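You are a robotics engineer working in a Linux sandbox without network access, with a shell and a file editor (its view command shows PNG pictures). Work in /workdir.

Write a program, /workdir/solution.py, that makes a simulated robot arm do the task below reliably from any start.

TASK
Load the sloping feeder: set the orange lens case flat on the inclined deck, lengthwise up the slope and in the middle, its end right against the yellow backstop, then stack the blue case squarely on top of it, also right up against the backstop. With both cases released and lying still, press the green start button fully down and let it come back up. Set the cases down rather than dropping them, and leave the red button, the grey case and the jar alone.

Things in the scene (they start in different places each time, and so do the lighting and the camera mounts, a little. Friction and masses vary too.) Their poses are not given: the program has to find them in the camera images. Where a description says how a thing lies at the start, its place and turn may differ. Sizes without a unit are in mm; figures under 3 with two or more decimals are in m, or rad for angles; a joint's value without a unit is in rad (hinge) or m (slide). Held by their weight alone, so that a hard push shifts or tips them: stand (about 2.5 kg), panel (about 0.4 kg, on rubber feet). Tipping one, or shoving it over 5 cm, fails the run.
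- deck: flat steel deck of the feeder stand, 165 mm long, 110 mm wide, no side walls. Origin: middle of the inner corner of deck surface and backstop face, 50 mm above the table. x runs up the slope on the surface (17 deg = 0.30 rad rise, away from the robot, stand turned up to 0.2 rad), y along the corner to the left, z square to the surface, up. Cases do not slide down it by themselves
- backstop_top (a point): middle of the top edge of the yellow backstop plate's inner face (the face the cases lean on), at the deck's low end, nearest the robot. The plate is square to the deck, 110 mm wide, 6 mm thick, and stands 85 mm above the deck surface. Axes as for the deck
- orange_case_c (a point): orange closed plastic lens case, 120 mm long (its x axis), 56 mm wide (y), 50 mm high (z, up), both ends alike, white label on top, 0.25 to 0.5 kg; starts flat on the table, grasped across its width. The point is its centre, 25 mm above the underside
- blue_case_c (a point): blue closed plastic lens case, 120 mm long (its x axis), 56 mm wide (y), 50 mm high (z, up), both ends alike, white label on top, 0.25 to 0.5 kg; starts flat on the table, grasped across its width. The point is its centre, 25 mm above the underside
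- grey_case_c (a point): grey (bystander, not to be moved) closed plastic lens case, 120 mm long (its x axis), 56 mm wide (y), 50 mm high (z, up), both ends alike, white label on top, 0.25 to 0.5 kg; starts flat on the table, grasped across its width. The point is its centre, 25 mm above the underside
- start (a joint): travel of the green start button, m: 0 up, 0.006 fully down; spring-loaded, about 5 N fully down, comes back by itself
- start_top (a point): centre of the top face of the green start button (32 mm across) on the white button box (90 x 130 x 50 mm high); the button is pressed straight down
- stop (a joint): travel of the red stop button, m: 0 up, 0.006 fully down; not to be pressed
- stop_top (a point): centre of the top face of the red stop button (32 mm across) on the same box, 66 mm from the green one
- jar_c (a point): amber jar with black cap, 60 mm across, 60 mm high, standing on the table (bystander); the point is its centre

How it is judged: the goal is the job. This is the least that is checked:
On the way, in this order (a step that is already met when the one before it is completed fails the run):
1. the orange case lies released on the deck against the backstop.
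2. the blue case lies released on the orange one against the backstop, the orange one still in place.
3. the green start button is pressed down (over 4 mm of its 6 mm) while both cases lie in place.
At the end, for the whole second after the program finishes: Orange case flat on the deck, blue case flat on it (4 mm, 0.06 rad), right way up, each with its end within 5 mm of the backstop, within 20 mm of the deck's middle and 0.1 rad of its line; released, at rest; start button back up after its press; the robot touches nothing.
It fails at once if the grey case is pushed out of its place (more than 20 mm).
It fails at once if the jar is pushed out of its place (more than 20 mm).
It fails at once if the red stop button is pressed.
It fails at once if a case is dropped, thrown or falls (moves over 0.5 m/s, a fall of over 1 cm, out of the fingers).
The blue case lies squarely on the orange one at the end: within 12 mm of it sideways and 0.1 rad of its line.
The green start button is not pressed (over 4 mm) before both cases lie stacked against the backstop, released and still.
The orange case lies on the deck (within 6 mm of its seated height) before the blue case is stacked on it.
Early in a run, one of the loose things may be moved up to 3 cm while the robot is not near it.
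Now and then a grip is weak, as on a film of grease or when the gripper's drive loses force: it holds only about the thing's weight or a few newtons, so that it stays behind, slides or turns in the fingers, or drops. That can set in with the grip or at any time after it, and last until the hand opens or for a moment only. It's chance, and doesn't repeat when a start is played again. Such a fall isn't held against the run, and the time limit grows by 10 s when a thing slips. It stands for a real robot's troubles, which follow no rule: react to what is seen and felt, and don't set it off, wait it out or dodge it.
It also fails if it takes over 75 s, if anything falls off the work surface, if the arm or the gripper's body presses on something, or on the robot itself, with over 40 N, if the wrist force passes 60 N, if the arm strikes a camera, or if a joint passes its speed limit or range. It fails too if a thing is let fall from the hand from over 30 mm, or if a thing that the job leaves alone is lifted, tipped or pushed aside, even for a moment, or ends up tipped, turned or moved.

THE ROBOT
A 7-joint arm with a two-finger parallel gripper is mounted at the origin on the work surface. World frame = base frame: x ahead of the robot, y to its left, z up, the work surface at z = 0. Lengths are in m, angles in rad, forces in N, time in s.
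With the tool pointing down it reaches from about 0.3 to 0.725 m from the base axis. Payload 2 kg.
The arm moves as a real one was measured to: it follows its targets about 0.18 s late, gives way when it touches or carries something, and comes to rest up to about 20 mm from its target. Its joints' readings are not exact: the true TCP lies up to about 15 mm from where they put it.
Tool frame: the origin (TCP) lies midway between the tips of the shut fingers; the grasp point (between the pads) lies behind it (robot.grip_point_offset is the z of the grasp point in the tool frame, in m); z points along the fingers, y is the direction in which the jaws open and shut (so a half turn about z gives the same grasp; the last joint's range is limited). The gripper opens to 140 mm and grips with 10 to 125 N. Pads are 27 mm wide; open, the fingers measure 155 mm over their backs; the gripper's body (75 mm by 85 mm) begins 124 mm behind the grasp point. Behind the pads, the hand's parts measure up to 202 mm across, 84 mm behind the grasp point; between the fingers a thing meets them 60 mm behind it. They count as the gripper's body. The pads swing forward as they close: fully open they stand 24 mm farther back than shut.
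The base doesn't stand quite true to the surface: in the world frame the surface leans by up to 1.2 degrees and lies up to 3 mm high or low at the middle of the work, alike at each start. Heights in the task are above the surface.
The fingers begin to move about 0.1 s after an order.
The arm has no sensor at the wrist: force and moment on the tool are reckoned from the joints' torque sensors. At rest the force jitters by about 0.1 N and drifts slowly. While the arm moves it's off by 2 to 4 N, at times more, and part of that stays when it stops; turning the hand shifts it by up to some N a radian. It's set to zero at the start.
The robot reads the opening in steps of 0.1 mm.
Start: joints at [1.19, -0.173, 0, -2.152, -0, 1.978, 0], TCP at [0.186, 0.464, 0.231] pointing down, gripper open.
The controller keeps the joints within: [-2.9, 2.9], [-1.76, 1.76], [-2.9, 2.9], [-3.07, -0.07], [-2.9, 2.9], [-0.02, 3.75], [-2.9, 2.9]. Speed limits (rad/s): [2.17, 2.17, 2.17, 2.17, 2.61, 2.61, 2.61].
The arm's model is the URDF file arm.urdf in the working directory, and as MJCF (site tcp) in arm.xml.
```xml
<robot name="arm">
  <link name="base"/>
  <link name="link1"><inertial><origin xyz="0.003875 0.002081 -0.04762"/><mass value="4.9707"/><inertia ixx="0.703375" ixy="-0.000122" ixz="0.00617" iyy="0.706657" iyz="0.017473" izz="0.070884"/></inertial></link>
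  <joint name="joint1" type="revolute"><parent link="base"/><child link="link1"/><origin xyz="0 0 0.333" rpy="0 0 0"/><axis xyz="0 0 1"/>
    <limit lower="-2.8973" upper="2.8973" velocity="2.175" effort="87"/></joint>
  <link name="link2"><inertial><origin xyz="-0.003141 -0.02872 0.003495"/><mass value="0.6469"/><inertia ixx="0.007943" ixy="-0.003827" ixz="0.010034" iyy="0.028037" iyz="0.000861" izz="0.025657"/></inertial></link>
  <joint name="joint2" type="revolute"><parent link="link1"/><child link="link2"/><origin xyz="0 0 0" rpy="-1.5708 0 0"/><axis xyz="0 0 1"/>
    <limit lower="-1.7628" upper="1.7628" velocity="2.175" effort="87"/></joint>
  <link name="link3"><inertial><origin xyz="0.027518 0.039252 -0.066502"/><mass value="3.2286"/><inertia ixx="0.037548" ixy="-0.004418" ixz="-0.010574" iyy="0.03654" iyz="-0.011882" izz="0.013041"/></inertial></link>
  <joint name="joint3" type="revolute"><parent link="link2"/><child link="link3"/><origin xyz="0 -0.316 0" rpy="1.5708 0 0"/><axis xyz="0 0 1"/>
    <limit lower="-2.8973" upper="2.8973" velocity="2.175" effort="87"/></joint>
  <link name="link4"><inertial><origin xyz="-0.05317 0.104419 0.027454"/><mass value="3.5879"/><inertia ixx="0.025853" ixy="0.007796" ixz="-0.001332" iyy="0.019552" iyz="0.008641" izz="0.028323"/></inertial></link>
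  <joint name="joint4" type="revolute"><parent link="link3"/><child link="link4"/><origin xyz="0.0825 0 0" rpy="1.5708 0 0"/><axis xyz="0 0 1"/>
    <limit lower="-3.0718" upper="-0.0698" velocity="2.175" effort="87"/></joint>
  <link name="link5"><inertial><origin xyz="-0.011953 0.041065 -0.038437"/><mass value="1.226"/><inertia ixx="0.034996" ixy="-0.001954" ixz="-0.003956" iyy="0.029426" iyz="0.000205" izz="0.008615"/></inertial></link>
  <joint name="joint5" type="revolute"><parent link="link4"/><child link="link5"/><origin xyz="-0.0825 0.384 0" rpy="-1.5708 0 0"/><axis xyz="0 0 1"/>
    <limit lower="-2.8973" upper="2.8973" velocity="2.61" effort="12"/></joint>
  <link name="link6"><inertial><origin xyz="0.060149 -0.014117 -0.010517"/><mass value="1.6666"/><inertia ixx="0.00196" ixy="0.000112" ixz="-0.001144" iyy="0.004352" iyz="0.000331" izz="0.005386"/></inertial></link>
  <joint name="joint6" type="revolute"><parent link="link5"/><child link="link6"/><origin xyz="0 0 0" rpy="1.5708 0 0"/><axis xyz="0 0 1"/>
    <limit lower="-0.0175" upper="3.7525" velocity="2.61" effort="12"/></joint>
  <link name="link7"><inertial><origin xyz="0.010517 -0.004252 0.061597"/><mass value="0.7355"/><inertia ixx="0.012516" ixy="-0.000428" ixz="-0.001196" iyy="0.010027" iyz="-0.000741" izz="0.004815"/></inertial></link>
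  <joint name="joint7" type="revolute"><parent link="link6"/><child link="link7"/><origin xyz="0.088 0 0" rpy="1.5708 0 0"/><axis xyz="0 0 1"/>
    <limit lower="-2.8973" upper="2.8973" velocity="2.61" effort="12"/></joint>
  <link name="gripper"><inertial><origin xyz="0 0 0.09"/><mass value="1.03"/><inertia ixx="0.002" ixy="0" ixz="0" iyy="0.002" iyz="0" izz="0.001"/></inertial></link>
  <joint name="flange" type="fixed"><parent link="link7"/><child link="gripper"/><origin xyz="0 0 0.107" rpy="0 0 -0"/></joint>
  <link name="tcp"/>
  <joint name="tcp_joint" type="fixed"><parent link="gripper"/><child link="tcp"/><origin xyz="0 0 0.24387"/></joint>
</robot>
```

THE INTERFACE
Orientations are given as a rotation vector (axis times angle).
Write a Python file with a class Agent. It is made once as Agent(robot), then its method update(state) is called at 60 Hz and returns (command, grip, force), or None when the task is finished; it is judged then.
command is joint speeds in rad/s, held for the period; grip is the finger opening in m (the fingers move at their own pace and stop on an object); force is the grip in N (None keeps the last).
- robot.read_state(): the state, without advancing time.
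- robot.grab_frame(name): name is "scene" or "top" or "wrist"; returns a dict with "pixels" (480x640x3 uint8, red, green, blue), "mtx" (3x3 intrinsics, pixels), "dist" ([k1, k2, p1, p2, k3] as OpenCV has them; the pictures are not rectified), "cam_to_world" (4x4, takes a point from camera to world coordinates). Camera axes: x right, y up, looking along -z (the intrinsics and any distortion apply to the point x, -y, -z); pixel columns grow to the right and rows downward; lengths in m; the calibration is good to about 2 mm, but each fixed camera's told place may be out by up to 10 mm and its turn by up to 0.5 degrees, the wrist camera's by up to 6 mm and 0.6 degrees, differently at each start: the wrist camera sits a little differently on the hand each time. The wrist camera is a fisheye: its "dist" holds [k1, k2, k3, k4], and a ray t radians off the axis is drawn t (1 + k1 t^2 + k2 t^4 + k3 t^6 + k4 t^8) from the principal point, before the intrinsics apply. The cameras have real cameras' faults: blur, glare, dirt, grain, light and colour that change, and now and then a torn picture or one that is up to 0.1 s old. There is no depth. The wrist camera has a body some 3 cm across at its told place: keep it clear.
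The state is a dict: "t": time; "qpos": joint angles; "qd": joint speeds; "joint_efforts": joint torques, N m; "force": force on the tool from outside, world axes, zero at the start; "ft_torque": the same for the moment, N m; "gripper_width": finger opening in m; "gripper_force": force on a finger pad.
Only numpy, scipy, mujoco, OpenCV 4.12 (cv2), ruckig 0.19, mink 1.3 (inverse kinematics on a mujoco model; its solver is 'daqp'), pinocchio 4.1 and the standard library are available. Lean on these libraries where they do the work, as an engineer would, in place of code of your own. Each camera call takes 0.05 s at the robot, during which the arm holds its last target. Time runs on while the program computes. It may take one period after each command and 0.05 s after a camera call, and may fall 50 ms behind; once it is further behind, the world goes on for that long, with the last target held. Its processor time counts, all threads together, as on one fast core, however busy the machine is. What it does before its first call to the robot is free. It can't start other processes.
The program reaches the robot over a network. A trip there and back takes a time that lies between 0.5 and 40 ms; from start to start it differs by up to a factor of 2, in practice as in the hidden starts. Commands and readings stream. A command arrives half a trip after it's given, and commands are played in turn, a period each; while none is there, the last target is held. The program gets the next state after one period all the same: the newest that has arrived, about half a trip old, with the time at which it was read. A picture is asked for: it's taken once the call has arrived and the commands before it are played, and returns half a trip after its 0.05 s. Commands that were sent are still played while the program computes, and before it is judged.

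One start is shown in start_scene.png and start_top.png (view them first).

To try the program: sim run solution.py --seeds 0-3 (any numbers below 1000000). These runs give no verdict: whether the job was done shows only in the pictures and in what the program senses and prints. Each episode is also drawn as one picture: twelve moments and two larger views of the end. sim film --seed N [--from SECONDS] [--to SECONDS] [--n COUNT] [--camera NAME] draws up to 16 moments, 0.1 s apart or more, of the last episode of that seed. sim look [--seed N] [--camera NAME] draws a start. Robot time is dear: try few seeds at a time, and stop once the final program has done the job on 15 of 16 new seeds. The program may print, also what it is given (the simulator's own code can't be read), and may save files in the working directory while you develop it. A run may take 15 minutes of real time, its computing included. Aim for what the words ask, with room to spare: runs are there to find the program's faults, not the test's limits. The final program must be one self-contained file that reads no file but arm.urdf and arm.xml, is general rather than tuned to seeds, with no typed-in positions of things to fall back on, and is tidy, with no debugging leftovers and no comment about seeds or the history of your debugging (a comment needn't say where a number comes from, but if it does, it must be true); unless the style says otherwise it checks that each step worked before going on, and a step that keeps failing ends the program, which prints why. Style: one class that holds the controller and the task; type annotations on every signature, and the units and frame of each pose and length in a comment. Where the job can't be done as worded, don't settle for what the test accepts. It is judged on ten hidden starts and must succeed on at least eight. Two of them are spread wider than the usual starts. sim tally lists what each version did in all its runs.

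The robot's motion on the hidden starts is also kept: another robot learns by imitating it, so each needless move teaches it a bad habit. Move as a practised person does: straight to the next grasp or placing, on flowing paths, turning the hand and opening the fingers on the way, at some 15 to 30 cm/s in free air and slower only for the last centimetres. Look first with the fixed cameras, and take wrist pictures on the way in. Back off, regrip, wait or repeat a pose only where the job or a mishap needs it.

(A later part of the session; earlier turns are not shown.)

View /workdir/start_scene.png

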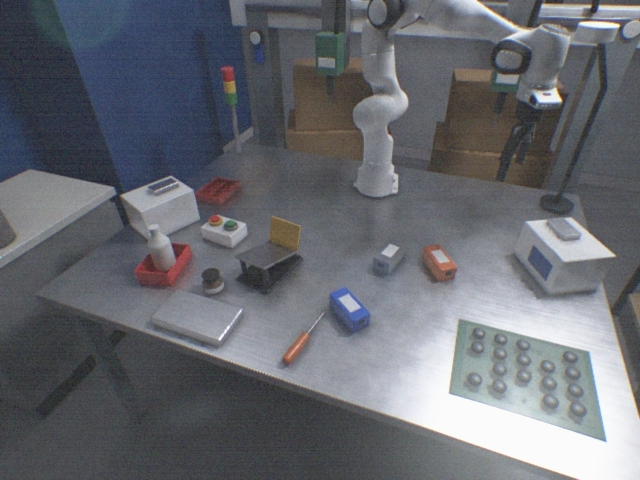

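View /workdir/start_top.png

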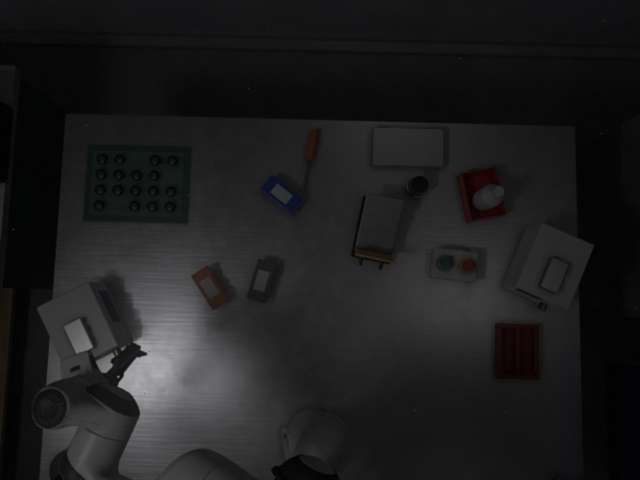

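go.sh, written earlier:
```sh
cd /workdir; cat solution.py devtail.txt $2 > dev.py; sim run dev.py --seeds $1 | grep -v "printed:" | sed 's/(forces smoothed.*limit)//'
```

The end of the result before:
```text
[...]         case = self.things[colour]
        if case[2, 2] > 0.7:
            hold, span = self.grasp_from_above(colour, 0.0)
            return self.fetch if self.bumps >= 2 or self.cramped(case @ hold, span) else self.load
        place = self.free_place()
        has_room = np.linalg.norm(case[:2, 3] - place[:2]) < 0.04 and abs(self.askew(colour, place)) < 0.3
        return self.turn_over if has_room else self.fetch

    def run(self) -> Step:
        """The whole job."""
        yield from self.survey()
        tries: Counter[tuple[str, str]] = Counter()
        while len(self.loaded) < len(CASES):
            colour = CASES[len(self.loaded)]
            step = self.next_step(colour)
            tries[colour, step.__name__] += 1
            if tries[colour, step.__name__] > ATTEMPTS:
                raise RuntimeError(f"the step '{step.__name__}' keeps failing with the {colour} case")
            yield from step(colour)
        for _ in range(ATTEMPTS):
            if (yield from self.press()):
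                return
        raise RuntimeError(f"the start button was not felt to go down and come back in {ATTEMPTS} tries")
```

```bash
cd /workdir && cat -n solution.py | sed -n 1,520p
```

```bash
cd /workdir && cat -n solution.py | sed -n 520,800p
```

```bash
cd /workdir && cat -n solution.py | sed -n '800,$p'; cat go.sh devtail.txt drop.txt ed.py
```

```text
     1	"""Loads the sloping feeder with the orange and the blue case, then presses the start button.
     2	
     3	The fixed cameras give a first place for each thing, the wrist camera sharpens it on the way
     4	in, and touch settles the last millimetres. The task is a generator that yields once a period.
     5	"""
     6	from __future__ import annotations
     7	
     8	import itertools
     9	from collections import Counter, deque
    10	from collections.abc import Callable, Generator
    11	from typing import Any
    12	
    13	import cv2
    14	import mink
    15	import mujoco
    16	import numpy as np
    17	import ruckig
    18	from scipy.optimize import least_squares
    19	from scipy.spatial.transform import Rotation
    20	
    21	Array = np.ndarray
    22	View = dict[str, Any]
    23	Step = Generator[None, None, Any]
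    24	
    25	cv2.setNumThreads(1)
    26	
    27	# ---------------------------------------------------------------- the things
    28	# Lengths are in m, angles in rad. A pose is a 4x4 matrix that takes a point from the
    29	# thing's own frame to the world frame, unless its comment names another frame.
    30	CASE = np.array([0.120, 0.056, 0.050])   # m, along the case's x, y, z; origin at its centre
    31	LABEL = np.array([0.060, 0.034])         # m, along the case's x, y; measured in pictures
    32	SEAM = 0.009                             # m, the lid's dark seam above the centre; measured in pictures
    33	SLOPE = np.radians(17.0)                 # rad, rise of the deck
    34	DECK_HEIGHT = 0.050                      # m, deck origin above the table
    35	BACKSTOP = np.array([0.006, 0.110, 0.085])  # m, along the deck's x, y, z
    36	BUTTON_RADIUS = 0.016                    # m
    37	BUTTON_HEIGHT = 0.071                    # m, top face above the table; measured by touch
    38	REACH = (0.25, 0.80)                     # m from the base axis, where things are looked for
    39	SHAPE_POINTS, LABEL_POINTS = 64, 32      # edges sought round a thing and round a label
    40	
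    41	# Hue and half-width of each colour, in degrees.
    42	HUES = {"orange": (21, 15), "blue": (226, 22), "yellow": (47, 14), "green": (138, 35)}
    43	
    44	
    45	def box(size: Array, centre: tuple[float, float, float] = (0.0, 0.0, 0.0)) -> Array:
    46	    """Corners of a box; m, in the thing's frame."""
    47	    return np.array(list(itertools.product((-0.5, 0.5), repeat=3))) * size + centre
    48	
    49	
    50	def puck(radius: float, height: float) -> Array:
    51	    """Rim points of a cylinder that hangs below the origin; m, in the thing's frame."""
    52	    return np.array([(radius * np.cos(a), radius * np.sin(a), z)
    53	                     for z in (0.0, -height) for a in np.linspace(0, 2 * np.pi, 16, endpoint=False)])
    54	
    55	
    56	# The coloured, convex part by which each thing is known; m, in the thing's frame.
    57	CASE_SHAPE = box(CASE - (0.002, 0.0006, 0.001))  # less the rounded edges
    58	LABEL_SHAPE = box(np.r_[LABEL, 0.0], (0.0, 0.0, CASE[2] / 2))[::2]
    59	SHAPES = {"orange": CASE_SHAPE, "blue": CASE_SHAPE,
    60	          "yellow": box(BACKSTOP - (0.0, 0.001, 0.0), (-BACKSTOP[0] / 2, 0.0, BACKSTOP[2] / 2)),
    61	          "green": puck(BUTTON_RADIUS, 0.006)}
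    62	
    63	
    64	# ---------------------------------------------------------------- geometry
    65	def pose(position: Array | tuple[float, ...], yaw: float = 0.0, pitch: float = 0.0, roll: float = 0.0) -> Array:
    66	    """Pose from a position (m) and turns (rad) about z, the new y and the new x."""
    67	    matrix = np.eye(4)
    68	    matrix[:3, :3] = Rotation.from_euler("ZYX", (yaw, pitch, roll)).as_matrix()
    69	    matrix[:3, 3] = position
    70	    return matrix
    71	
    72	
    73	def coordinates(matrix: Array) -> Array:
    74	    """x, y, z (m) and yaw, pitch, roll (rad) of a pose, in the frame it is given in."""
    75	    return np.r_[matrix[:3, 3], Rotation.from_matrix(matrix[:3, :3]).as_euler("ZYX")]
    76	
    77	
    78	def transform(matrix: Array, points: Array) -> Array:
    79	    """Points (m) taken through a pose."""
    80	    return points @ matrix[:3, :3].T + matrix[:3, 3]
    81	
    82	
    83	def wrap(angle: float, period: float = np.pi) -> float:
    84	    """The equivalent angle (rad) nearest to zero."""
    85	    return (angle + period / 2) % period - period / 2
    86	
    87	
    88	def lying(case: Array, yaw: float) -> tuple[Array, Array]:
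    89	    """A case's pose (world frame) with its axes renamed so that z is up and x is the longer
    90	    level one, pointing nearest to yaw (rad); and its size (m) along those axes."""
    91	    up = int(np.argmax(np.abs(case[2, :3])))
    92	    z = case[:3, up] * np.sign(case[2, up])
    93	    x = case[:3, 2 if up == 0 else 0]
    94	    x = x * np.sign(x[:2] @ (np.cos(yaw), np.sin(yaw)) + 1e-9)
    95	    frame = case.copy()
    96	    frame[:3, :3] = np.c_[x, np.cross(z, x), z]
    97	    return frame, np.abs(frame[:3, :3].T @ case[:3, :3]) @ CASE
    98	
    99	
   100	def levelled(case: Array) -> Array:
   101	    """A case's pose (world frame), made to lie flat if its tilt is within the doubt of a fit."""
   102	    frame = lying(case, 0.0)[0]
   103	    if frame[2, 2] < np.cos(0.12):
   104	        return case
   105	    return pose(frame[:3, 3], coordinates(frame)[3]) @ np.linalg.inv(frame) @ case
   106	
   107	
   108	# ---------------------------------------------------------------- vision
   109	def make_view(frame: dict[str, Array]) -> View:
   110	    """A white-balanced picture; "pose" takes OpenCV camera axes to the world frame (m)."""
   111	    sample = frame["pixels"][40:-40:8, 120:-120:8].reshape(-1, 3).astype(float) + 1.0
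   112	    ratios = sample / sample.mean(axis=1, keepdims=True)
   113	    grey = (sample.max(axis=1) < 245) & (sample.min(axis=1) > 12) & (np.ptp(ratios, axis=1) < 0.4)
   114	    cast = np.median(ratios[grey], axis=0) if grey.sum() > 50 else np.ones(3)
   115	    rgb = cv2.transform(cv2.GaussianBlur(frame["pixels"], (3, 3), 0.6), np.diag(cast.min() / cast))
   116	    return {"rgb": rgb, "mtx": np.array(frame["mtx"], float), "dist": np.array(frame["dist"], float),
   117	            "pose": frame["cam_to_world"] @ np.diag([1.0, -1.0, -1.0, 1.0]), "fisheye": len(frame["dist"]) == 4}
   118	
   119	
   120	def project(view: View, points: Array) -> Array:
   121	    """Pixels of points given in the world frame (m)."""
   122	    local = (points - view["pose"][:3, 3]) @ view["pose"][:3, :3]
   123	    local[:, 2] = np.maximum(local[:, 2], 1e-3)
   124	    if len(points) == 0:
   125	        return np.zeros((0, 2))
   126	    model = cv2.fisheye if view["fisheye"] else cv2
   127	    return model.projectPoints(local[:, None], np.zeros(3), np.zeros(3), view["mtx"], view["dist"])[0][:, 0]
   128	
   129	
   130	def back_project(view: View, pixel: Array, height: float) -> Array:
   131	    """The point (m, world frame) at a given world z (m) that is drawn at a pixel."""
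   132	    model = cv2.fisheye if view["fisheye"] else cv2
   133	    flat = model.undistortPoints(np.array(pixel, float).reshape(1, 1, 2), view["mtx"], view["dist"])
   134	    ray, eye = view["pose"][:3, :3] @ np.r_[flat.ravel(), 1.0], view["pose"][:3, 3]
   135	    return eye + ray * (height - eye[2]) / min(ray[2], -1e-3)
   136	
   137	
   138	def likeness(rgb: Array, colour: str) -> Array:
   139	    """How much each pixel looks like a colour, 0 to 1."""
   140	    hue, saturation, value = cv2.split(cv2.cvtColor(rgb.astype(np.float32), cv2.COLOR_RGB2HSV))
   141	    centre, width = HUES[colour]
   142	    off = np.abs(hue - centre)
   143	    match = np.clip(2.0 - np.minimum(off, 360.0 - off) * (1.5 / width), 0.0, 1.0)
   144	    return match * np.clip((saturation * value / (value + 8.0) - 0.07) / 0.30, 0.0, 1.0)
   145	
   146	
   147	def outline(view: View, shape: Array, thing: Array, count: int) -> tuple[Array, Array]:
   148	    """About count points round a convex shape's silhouette, and a neighbour just ahead of each;
   149	    m, in the thing's frame. Short sides get more than their share: they fix a thin shape's length."""
   150	    local = transform(np.linalg.inv(view["pose"]) @ thing, shape)
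   151	    flat = local[:, :2] / np.maximum(local[:, 2:], 1e-3)
   152	    ring = cv2.convexHull(np.float32(flat * 1000), returnPoints=False).ravel()
   153	    ring = np.r_[ring, ring[0]]
   154	    run = np.r_[0.0, np.cumsum(np.linalg.norm(np.diff(flat[ring], axis=0), axis=1) ** 0.4)]
   155	    at = (np.arange(count) + 0.5) / count * run[-1]
   156	    here, ahead = (np.stack([np.interp(s, run, axis) for axis in shape[ring].T], axis=1) for s in (at, at + 1e-4))
   157	    return here, ahead
   158	
   159	
   160	def visible_parts(view: View, colour: str, thing: Array) -> list[tuple[Array, bool]]:
   161	    """The shapes (m, thing's frame) that a camera sees of a thing, and whether each has its colour."""
   162	    eye = transform(np.linalg.inv(thing), view["pose"][:3, 3])
   163	    if SHAPES[colour] is CASE_SHAPE and eye[2] > 0.25 * np.linalg.norm(eye):
   164	        return [(CASE_SHAPE, True), (LABEL_SHAPE, False)]
   165	    return [(SHAPES[colour], True)]
   166	
   167	
   168	def on_grazing_face(view: View, shape: Array, thing: Array, points: Array) -> Array:
   169	    """Which points (m, thing's frame) border a box's face that is seen nearly edge-on: too pale to trust."""
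   170	    sight = transform(np.linalg.inv(thing), view["pose"][:3, 3]) - points
   171	    sight /= np.linalg.norm(sight, axis=1, keepdims=True)
   172	    facing = sight * (np.isclose(points, shape.max(axis=0)) * 1.0 - np.isclose(points, shape.min(axis=0)))
   173	    return ((facing > 0.015) & (facing < 0.2)).any(axis=1)
   174	
   175	
   176	def match(view: View, colour: str, guesses: list[Array], radius: float) -> tuple[float, Array]:
   177	    """The guess that best matches the picture when slid level by up to radius (m), and its score."""
   178	    shape, middle = SHAPES[colour], SHAPES[colour].mean(axis=0)
   179	    centre = transform(guesses[0], middle)
   180	    pixel = project(view, centre[None])[0]
   181	    density = view["mtx"][0, 0] / np.linalg.norm(centre - view["pose"][:3, 3])  # pixels per m
   182	    extent = np.linalg.norm(shape - middle, axis=1).max() * 1.3 + 0.008
   183	    zoom = min(1.0, 28.0 / (extent * density))
   184	    half, slide = int(extent * density * zoom) + 1, int(radius * density * zoom) + 1
   185	    size = 2 * (half + slide) + 1
   186	    to_patch = np.c_[np.eye(2) * zoom, half + slide - pixel * zoom]
   187	    patch = likeness(cv2.warpAffine(view["rgb"], to_patch, (size, size)), colour)
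   188	    best = 0.0, guesses[0]
   189	    for guess in guesses:
   190	        template = np.zeros((2 * half + 1, 2 * half + 1), np.uint8)
   191	        for part, coloured in visible_parts(view, colour, guess):
   192	            rim = project(view, transform(guess, outline(view, part, guess, 48)[0]))
   193	            cv2.fillPoly(template, [np.int32(((rim - pixel) * zoom + half) * 16)], 255 * coloured, cv2.LINE_AA, 4)
   194	        if template.any():
   195	            scores = cv2.matchTemplate(patch + 0.02, template.astype(np.float32) / 255, cv2.TM_CCOEFF_NORMED)
   196	            _, score, _, spot = cv2.minMaxLoc(scores)
   197	            if score > best[0]:
   198	                shift = back_project(view, pixel + (np.array(spot) - slide) / zoom, centre[2]) - centre
   199	                best = score, pose(shift) @ guess
   200	    return best
   201	
   202	
   203	def find_edges(view: View, colour: str, thing: Array, span: int) -> tuple[Array, Array, Array, int]:
   204	    """Colour edges within span pixels of a thing's outline: the model's points (m, thing's
   205	    frame), the edges' pixels and normals, and the number of points that were tried."""
   206	    points, pixels, normals = [], [], []
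   207	    for shape, coloured in visible_parts(view, colour, thing):
   208	        here, ahead = outline(view, shape, thing, SHAPE_POINTS if coloured else LABEL_POINTS)
   209	        if coloured:
   210	            trusted = ~on_grazing_face(view, shape, thing, here)
   211	            here, ahead = here[trusted], ahead[trusted]
   212	        pixel = project(view, transform(thing, here))
   213	        along = project(view, transform(thing, ahead)) - pixel
   214	        along /= np.linalg.norm(along, axis=1, keepdims=True) + 1e-9
   215	        points.append(here)
   216	        pixels.append(pixel)
   217	        normals.append(along[:, ::-1] * ((1.0, -1.0) if coloured else (-1.0, 1.0)))
   218	    points, pixels, normals = np.vstack(points), np.vstack(pixels), np.vstack(normals)
   219	    steps = np.arange(-span - 3.0, span + 3.5)
   220	    grid = np.float32(pixels[:, None] + normals[:, None] * steps[:, None])
   221	    strips = cv2.remap(view["rgb"], grid, None, cv2.INTER_LINEAR, borderMode=cv2.BORDER_REPLICATE)
   222	    like = likeness(strips, colour)
   223	    fall = (like[:, 1:-5] + like[:, 2:-4] - like[:, 4:-2] - like[:, 5:-1]) / 2
   224	    index = np.argmax(fall * (1.0 - 0.3 * np.abs(steps[3:-3]) / span), axis=1)
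   225	    rows = np.arange(len(points))
   226	    # The edge lies where the colour is half-way between those on its two sides.
   227	    window = strips[rows[:, None], index[:, None] + np.arange(7)].astype(float)
   228	    contrast = window[:, 0] - window[:, 6]
   229	    share = np.einsum("nkc,nc->nk", window - window[:, 6:], contrast) / ((contrast ** 2).sum(axis=1)[:, None] + 1.0)
   230	    offset = steps[index] + np.clip(share, 0.0, 1.0).sum(axis=1) - 0.5
   231	    seen = fall[rows, index] > 0.12
   232	    return points[seen], (pixels + normals * offset[:, None])[seen], normals[seen], len(points)
   233	
   234	
   235	def fit(view: View, colour: str, guess: Array, axes: Array, spread: tuple[float, ...]) -> tuple[float, Array]:
   236	    """The pose that fits the picture's edges, and the share of the outline that agrees with it.
   237	    The guess may move along and about the axes of a pose's frame: spread is the doubt in
   238	    x, y, z (m) and about x, y, z (rad), and 0 where it is to stay."""
   239	    spread, free = np.array(spread), np.flatnonzero(spread)
   240	    turn, pivot = axes[:3, :3], transform(guess, SHAPES[colour].mean(axis=0))
   241	
   242	    def moved(amounts: Array) -> Array:
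   243	        step = np.zeros(6)
   244	        step[free] = amounts * spread[free]
   245	        change = np.eye(4)
   246	        change[:3, :3] = cv2.Rodrigues(turn @ step[3:])[0]
   247	        change[:3, 3] = pivot - change[:3, :3] @ pivot + turn @ step[:3]
   248	        return change @ guess
   249	
   250	    def misses(amounts: Array) -> Array:
   251	        gaps = project(view, transform(moved(amounts), points)) - pixels
   252	        return np.r_[(gaps * normals).sum(axis=1), amounts]
   253	
   254	    def loss(squares: Array) -> Array:
< truncated lines 255-303 >
...s = [back_project(view, centres[i], height)
   304	              for i in np.argsort(-stats[1:, 4])[:25] + 1 if stats[i, 4] >= 12]
   305	    return [place for place in places if place[0] > 0 and REACH[0] < np.hypot(*place[:2]) < REACH[1]][:6]
   306	
   307	
   308	def clutter(view: View, places: Array, radius: float) -> Array:
   309	    """The strongest edge within radius (m) of each place (m, world frame) in an overhead picture."""
   310	    shade = np.log(cv2.GaussianBlur(view["rgb"].mean(axis=2), (0, 0), 1.5) + 10.0)
   311	    reach = int(radius * view["mtx"][0, 0] / view["pose"][2, 3])
   312	    disc = cv2.getStructuringElement(cv2.MORPH_ELLIPSE, (2 * reach + 1, 2 * reach + 1))
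   313	    edges = cv2.dilate(np.float32(np.hypot(*np.gradient(shade))), disc)
   314	    return cv2.remap(edges, np.float32(project(view, places)[None]), None, cv2.INTER_NEAREST, borderValue=1.0)[0]
   315	
   316	
   317	# ---------------------------------------------------------------- the arm
   318	# The hand frame has its origin at the TCP, x as the tool frame has it and z back along the
   319	# fingers. The wrist camera sits on its -x side.
   320	PERIOD = 1 / 60                          # s
   321	TOOL_TO_HAND = np.diag([1.0, -1.0, -1.0, 1.0])
   322	JOINT_SPEED = 0.8 * np.array([2.17, 2.17, 2.17, 2.17, 2.61, 2.61, 2.61])  # rad/s
   323	# A spring-and-damper model of the drives, fitted to recorded motion; used as feed-forward.
   324	JOINT_STIFFNESS = np.array([46.0, 49.0, 42.0, 31.0, 123.0, 40.0, 27.0])   # N m/rad
   325	JOINT_DAMPING = np.array([3.4, 8.1, 2.0, 6.5, 10.3, 1.9, 2.0])            # N m s/rad
   326	JOINT_FRICTION = np.array([0.65, 0.96, 0.68, 0.76, 2.25, 1.36, 0.84])     # N m
   327	TOOL_STIFFNESS = np.repeat([306.0, 23.0], 3)                              # N/m, N m/rad
   328	TOOL_DAMPING = np.repeat([23.0, 2.75], 3)                                 # N s/m, N m s/rad
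   329	LAG = 7                                  # periods by which the arm trails the reference
   330	
   331	SPEED = 0.27                             # m/s, level travel
   332	TURN_SPEED = np.array([1.3, 0.9, 0.9])   # rad/s in yaw, pitch and roll
   333	ARM_JOINT_PACE = 0.85                    # rad/s, planned for the first four joints
   334	RISE_SPEED = 0.20                        # m/s, up and down
   335	CAREFUL_SPEED = 0.08                     # m/s, down after a mishap
   336	GRIP_FORCE = 70.0                        # N
   337	FULL_OPENING = 0.140                     # m
   338	FINGER_ROOM = 0.014                      # m, between each open finger and the case
   339	GRASP_DEPTH = 0.035                      # m, TCP below the top of the case
   340	LOW_THINGS = 0.060                       # m, tallest loose thing above the table
   341	FEEDER_TOP = 0.132                       # m, backstop above the table
   342	CLEARANCE = 0.025                        # m, kept above those in passing
   343	BUMP = 12.0                              # N, rise in force that ends a descent
   344	HOVER = (0.007, 0.0, 0.012)              # m, off the seat in deck axes, where touch takes over
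   345	OVERTRAVEL = 0.011                       # m, how far past its seen place a contact is sought
   346	SEATED = np.array([0.0038, 0.009, 0.012, 0.06])  # limits: gap, sideways, height (m), yaw (rad)
   347	ATTEMPTS = 5                             # tries at any one step
   348	CASES = ("orange", "blue")               # in the order of loading
   349	LEVEL = np.eye(4)                        # world axes
   350	
   351	
   352	class Agent:
   353	    """The arm's controller and the task."""
   354	
   355	    def __init__(self, robot: Any) -> None:
   356	        self.robot = robot
   357	        self.model = mujoco.MjModel.from_xml_path("arm.xml")
   358	        self.data = mujoco.MjData(self.model)
   359	        self.ik = mink.Configuration(self.model)
   360	        self.tool_task = mink.FrameTask("tcp", "site", position_cost=1.0, orientation_cost=0.3)
   361	        self.posture_task = mink.PostureTask(self.model, cost=[0, 0, 0.01, 0, 0, 0, 0], gain=0.02)
   362	        self.posture_task.set_target(np.zeros(7))
   363	        self.limits = [mink.ConfigurationLimit(self.model, min_distance_from_limits=0.04)]
   364	
   365	        # The hand's reference: x, y, z (m) and yaw, pitch, roll (rad) in the world frame.
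   366	        self.planner = ruckig.Ruckig(6, PERIOD)
   367	        self.plan, self.plan_out = ruckig.InputParameter(6), ruckig.OutputParameter(6)
   368	        self.plan.max_acceleration = [0.7, 0.7, 0.6, 3.0, 1.2, 1.2]
   369	        self.plan.max_jerk = [4.5, 4.5, 3.5, 15.0, 6.0, 6.0]
   370	        self.jacobian = np.eye(6, 7)                     # of the TCP at the reference, world axes
   371	
   372	        self.state = robot.read_state()
   373	        self.clock = self.state["t"] - PERIOD            # s, time the reference has reached
   374	        self.target = np.array(self.state["qpos"])       # rad, the sum of the commands so far
   375	        self.trail = deque([self.target.copy()] * (LAG + 1), maxlen=LAG + 1)  # rad, joint reference
   376	        self.integral, self.friction = np.zeros(7), np.zeros(7)
   377	        self.forces = deque([np.zeros(3)], maxlen=60)    # N, world axes
   378	        self.touching = False                            # in contact, the integral is held
   379	        self.bumps = 0                                   # times the open hand has run into something
   380	        self.backlog = 0.0                               # s of commands that the speed limit holds up
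   381	        self.tempo = 1.0                                 # share of real time by which the reference advances
   382	        self.lead = 0.0                                  # s, by which the target is sent ahead
   383	        self.descent = RISE_SPEED                        # m/s, limit on the way down
   384	        self.opening = float(self.state["gripper_width"])  # m
   385	        self.ik.update(self.target)
   386	        self.plan.current_position = coordinates(self.hand())
   387	        self.move_to(self.reference())
   388	        self.tool_task.set_target_from_configuration(self.ik)
   389	
   390	        self.things: dict[str, Array] = {}               # pose by colour, world frame
   391	        self.sightings: dict[str, list[Array]] = {colour: [] for colour in HUES}  # m, world frame
   392	        self.loaded: dict[str, Array] = {}               # poses of the cases in place, deck frame
   393	        self.table = 0.0                                 # m, world z of the table
   394	        self.overview: View = {}                         # the first overhead picture
   395	        self.mount = np.eye(4)                           # wrist camera's pose, hand frame
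   396	        self.held: str | None = None
   397	        self.span = CASE[1]                              # m, the held case between the pads
   398	        self.in_hand = np.eye(4)                         # held case's pose, hand frame
   399	        self.as_grasped = np.eye(4)                      # the same just after the grasp
   400	        self.task = self.run()
   401	
   402	    # ------------------------------------------------------------ control
   403	    def update(self, state: dict[str, Any]) -> tuple[Array, float, float] | None:
   404	        """One period: joint speeds (rad/s), finger opening (m) and grip (N), or None at the end."""
   405	        self.state = state
   406	        self.forces.append(np.array(state["force"]))
   407	        try:
   408	            next(self.task)
   409	        except StopIteration:
   410	            return None
   411	        except RuntimeError as reason:
   412	            print(f"Stopped: {reason}")
   413	            return None
   414	        return self.servo(), self.opening, GRIP_FORCE
   415	
   416	    def servo(self) -> Array:
   417	        """Advances the reference to the present, more slowly while the joints cannot keep up;
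   418	        the joint speeds (rad/s) that follow it."""
   419	        periods = int(np.clip(round((self.state["t"] - self.clock) / PERIOD), 1, 6))
   420	        self.clock = self.state["t"]
   421	        for _ in range(periods):
   422	            behind = max(self.shortfall() / 0.003, self.backlog / 0.05)
   423	            self.tempo += 0.1 * (float(np.clip(2.0 - behind, 0.3, 1.0)) - self.tempo)
   424	            self.planner.delta_time = PERIOD * self.tempo
   425	            self.planner.update(self.plan, self.plan_out)
   426	            self.plan_out.pass_to_input(self.plan)
   427	            now = self.reference()
   428	            self.tool_task.set_target(mink.SE3.from_matrix(pose(now[:3], *now[3:]) @ TOOL_TO_HAND))
   429	            speeds = mink.solve_ik(self.ik, [self.tool_task, self.posture_task], PERIOD, "daqp", 1e-6, limits=self.limits)
   430	            self.ik.integrate_inplace(np.clip(speeds, -0.8 * JOINT_SPEED, 0.8 * JOINT_SPEED), PERIOD)
   431	            self.trail.append(self.ik.q.copy())
   432	            stride = self.trail[-1] - self.trail[-2]
   433	            self.friction += (np.sign(stride) - self.friction) * (1.0 - np.exp(-np.abs(stride) / 0.001))
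   434	        speed = stride / PERIOD
   435	        acceleration = np.clip((stride - self.trail[-2] + self.trail[-3]) / PERIOD ** 2, -6.0, 6.0)
   436	
   437	        self.data.qpos[:] = self.trail[-1]
   438	        mujoco.mj_fwdPosition(self.model, self.data)
   439	        jacobian, inertial = self.jacobian, np.zeros(7)
   440	        mujoco.mj_jacSite(self.model, self.data, jacobian[:3], jacobian[3:], 0)
   441	        mujoco.mj_mulM(self.model, self.data, inertial, acceleration)
   442	        stiffness = np.diag(JOINT_STIFFNESS) + jacobian.T @ (TOOL_STIFFNESS[:, None] * jacobian)
   443	        torque = (inertial + JOINT_FRICTION * self.friction + JOINT_DAMPING * speed
   444	                  + jacobian.T @ (TOOL_DAMPING * (jacobian @ speed)))
   445	
   446	        error = self.trail[0] - self.state["qpos"]
   447	        if not self.touching:
   448	            self.integral = np.clip(self.integral + 2.5 * error * periods * PERIOD, -0.08, 0.08)
   449	        wanted = self.trail[-1] + self.lead * speed + np.linalg.solve(stiffness, torque) + 0.4 * error + self.integral
   450	        command = (np.clip(wanted, *self.model.jnt_range.T) - self.target) / PERIOD
   451	        demand = max(np.abs(command / JOINT_SPEED).max(), 1.0)
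   452	        self.backlog = (demand - 1.0) * PERIOD
   453	        self.target = self.target + command / demand * PERIOD  # scaled as a whole, to keep to the path
   454	        return command / demand
   455	
   456	    def shortfall(self) -> float:
   457	        """How far (m) the joint reference, with its limits, falls short of the hand's reference."""
   458	        return float(np.linalg.norm(self.tool_task.compute_error(self.ik)[:3]))
   459	
   460	    def hand(self) -> Array:
   461	        """The hand's pose (m, world frame) by the joint readings."""
   462	        self.data.qpos[:] = self.state["qpos"]
   463	        mujoco.mj_kinematics(self.model, self.data)
   464	        tool = pose(self.data.site_xpos[0])
   465	        tool[:3, :3] = self.data.site_xmat[0].reshape(3, 3)
   466	        return tool @ TOOL_TO_HAND
   467	
   468	    def reference(self) -> Array:
   469	        """The hand's reference coordinates (m and rad, world frame)."""
   470	        return np.array(self.plan.current_position)
   471	
   472	    def force(self, periods: int = 3) -> Array:
   473	        """Mean force on the tool (N, world axes) over the last few periods."""
   474	        return np.mean(list(self.forces)[-periods:], axis=0)
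   475	
   476	    def move_to(self, goal: Array, slant: bool = False) -> None:
   477	        """Heads for hand coordinates (m and rad, world frame). With slant the height changes
   478	        in step with the rest, otherwise at its own pace."""
   479	        now = self.reference()
   480	        way, (yaw, pitch, roll) = (goal - now)[:2], (goal - now)[3:]
   481	        # Far out the elbow must turn fast for little travel, so the hand goes slower there.
   482	        spin = pose((0, 0, 0), now[3])[:3, :3] @ (roll, pitch, yaw)
   483	        joint_time = np.abs(np.linalg.pinv(self.jacobian) @ np.r_[way, 0.0, spin])[:4].max() / ARM_JOINT_PACE  # s
   484	        hand_time = max(np.linalg.norm(way) / SPEED, *np.abs([yaw, pitch, roll]) / TURN_SPEED, 0.1)  # s
   485	        pace = float(np.clip(hand_time / (joint_time + 1e-6), 0.3, 1.0))
   486	        share = (np.abs(way) + 0.02) / np.linalg.norm(np.abs(way) + 0.02)
   487	        level = np.clip(np.abs(self.plan.current_velocity[:2]), pace * SPEED * share, pace * SPEED)
   488	        together, alone = ruckig.Synchronization.Time, ruckig.Synchronization.No
   489	        self.plan.control_interface = ruckig.ControlInterface.Position
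   490	        self.plan.per_dof_synchronization = [together, together, together if slant else alone] + [together] * 3
   491	        self.plan.max_velocity = [*level, RISE_SPEED if goal[2] > now[2] else self.descent, *pace * TURN_SPEED]
   492	        self.plan.target_position, self.plan.target_velocity = goal, np.zeros(6)
   493	
   494	    def glide(self, velocity: Array) -> None:
   495	        """Moves the hand at a velocity (m/s, world axes) without turning it."""
   496	        self.plan.control_interface = ruckig.ControlInterface.Velocity
   497	        self.plan.per_dof_synchronization = [ruckig.Synchronization.No] * 6
   498	        self.plan.target_velocity = np.r_[velocity, np.zeros(3)]
   499	
   500	    def wait(self, seconds: float, until: Callable[[], bool] = lambda: False) -> Step:
   501	        """Lets time pass; whether the condition was met before it ran out."""
   502	        end = self.state["t"] + seconds
   503	        while not until():
   504	            if self.state["t"] >= end:
   505	                return False
   506	            yield
   507	        return True
   508	
   509	    def top_of(self, colour: str) -> float:
   510	        """World z (m) of a case's highest corner."""
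   511	        return transform(self.things[colour], CASE_SHAPE)[:, 2].max()
   512	
   513	    def safe_height(self, start: Array, end: Array) -> float:
   514	        """World z (m) of the TCP that clears all things between two hand coordinates (m and rad, world frame)."""
   515	        path, deck = np.linspace(start[:3], end[:3], 16), coordinates(self.things["yellow"])
   516	        along = transform(np.linalg.inv(pose(deck[:3], deck[3])), path)[:, :2]
   517	        from_feeder = np.linalg.norm(np.maximum(np.abs(along - (0.06, 0.0)) - (0.10, 0.06), 0.0), axis=1).min()
   518	        top = self.table + (FEEDER_TOP if from_feeder < 0.08 else LOW_THINGS)
   519	        for colour in set(CASES) - {self.held}:
   520	            if np.linalg.norm((path - self.things[colour][:3, 3])[:, :2], axis=1).min() < 0.13:
```

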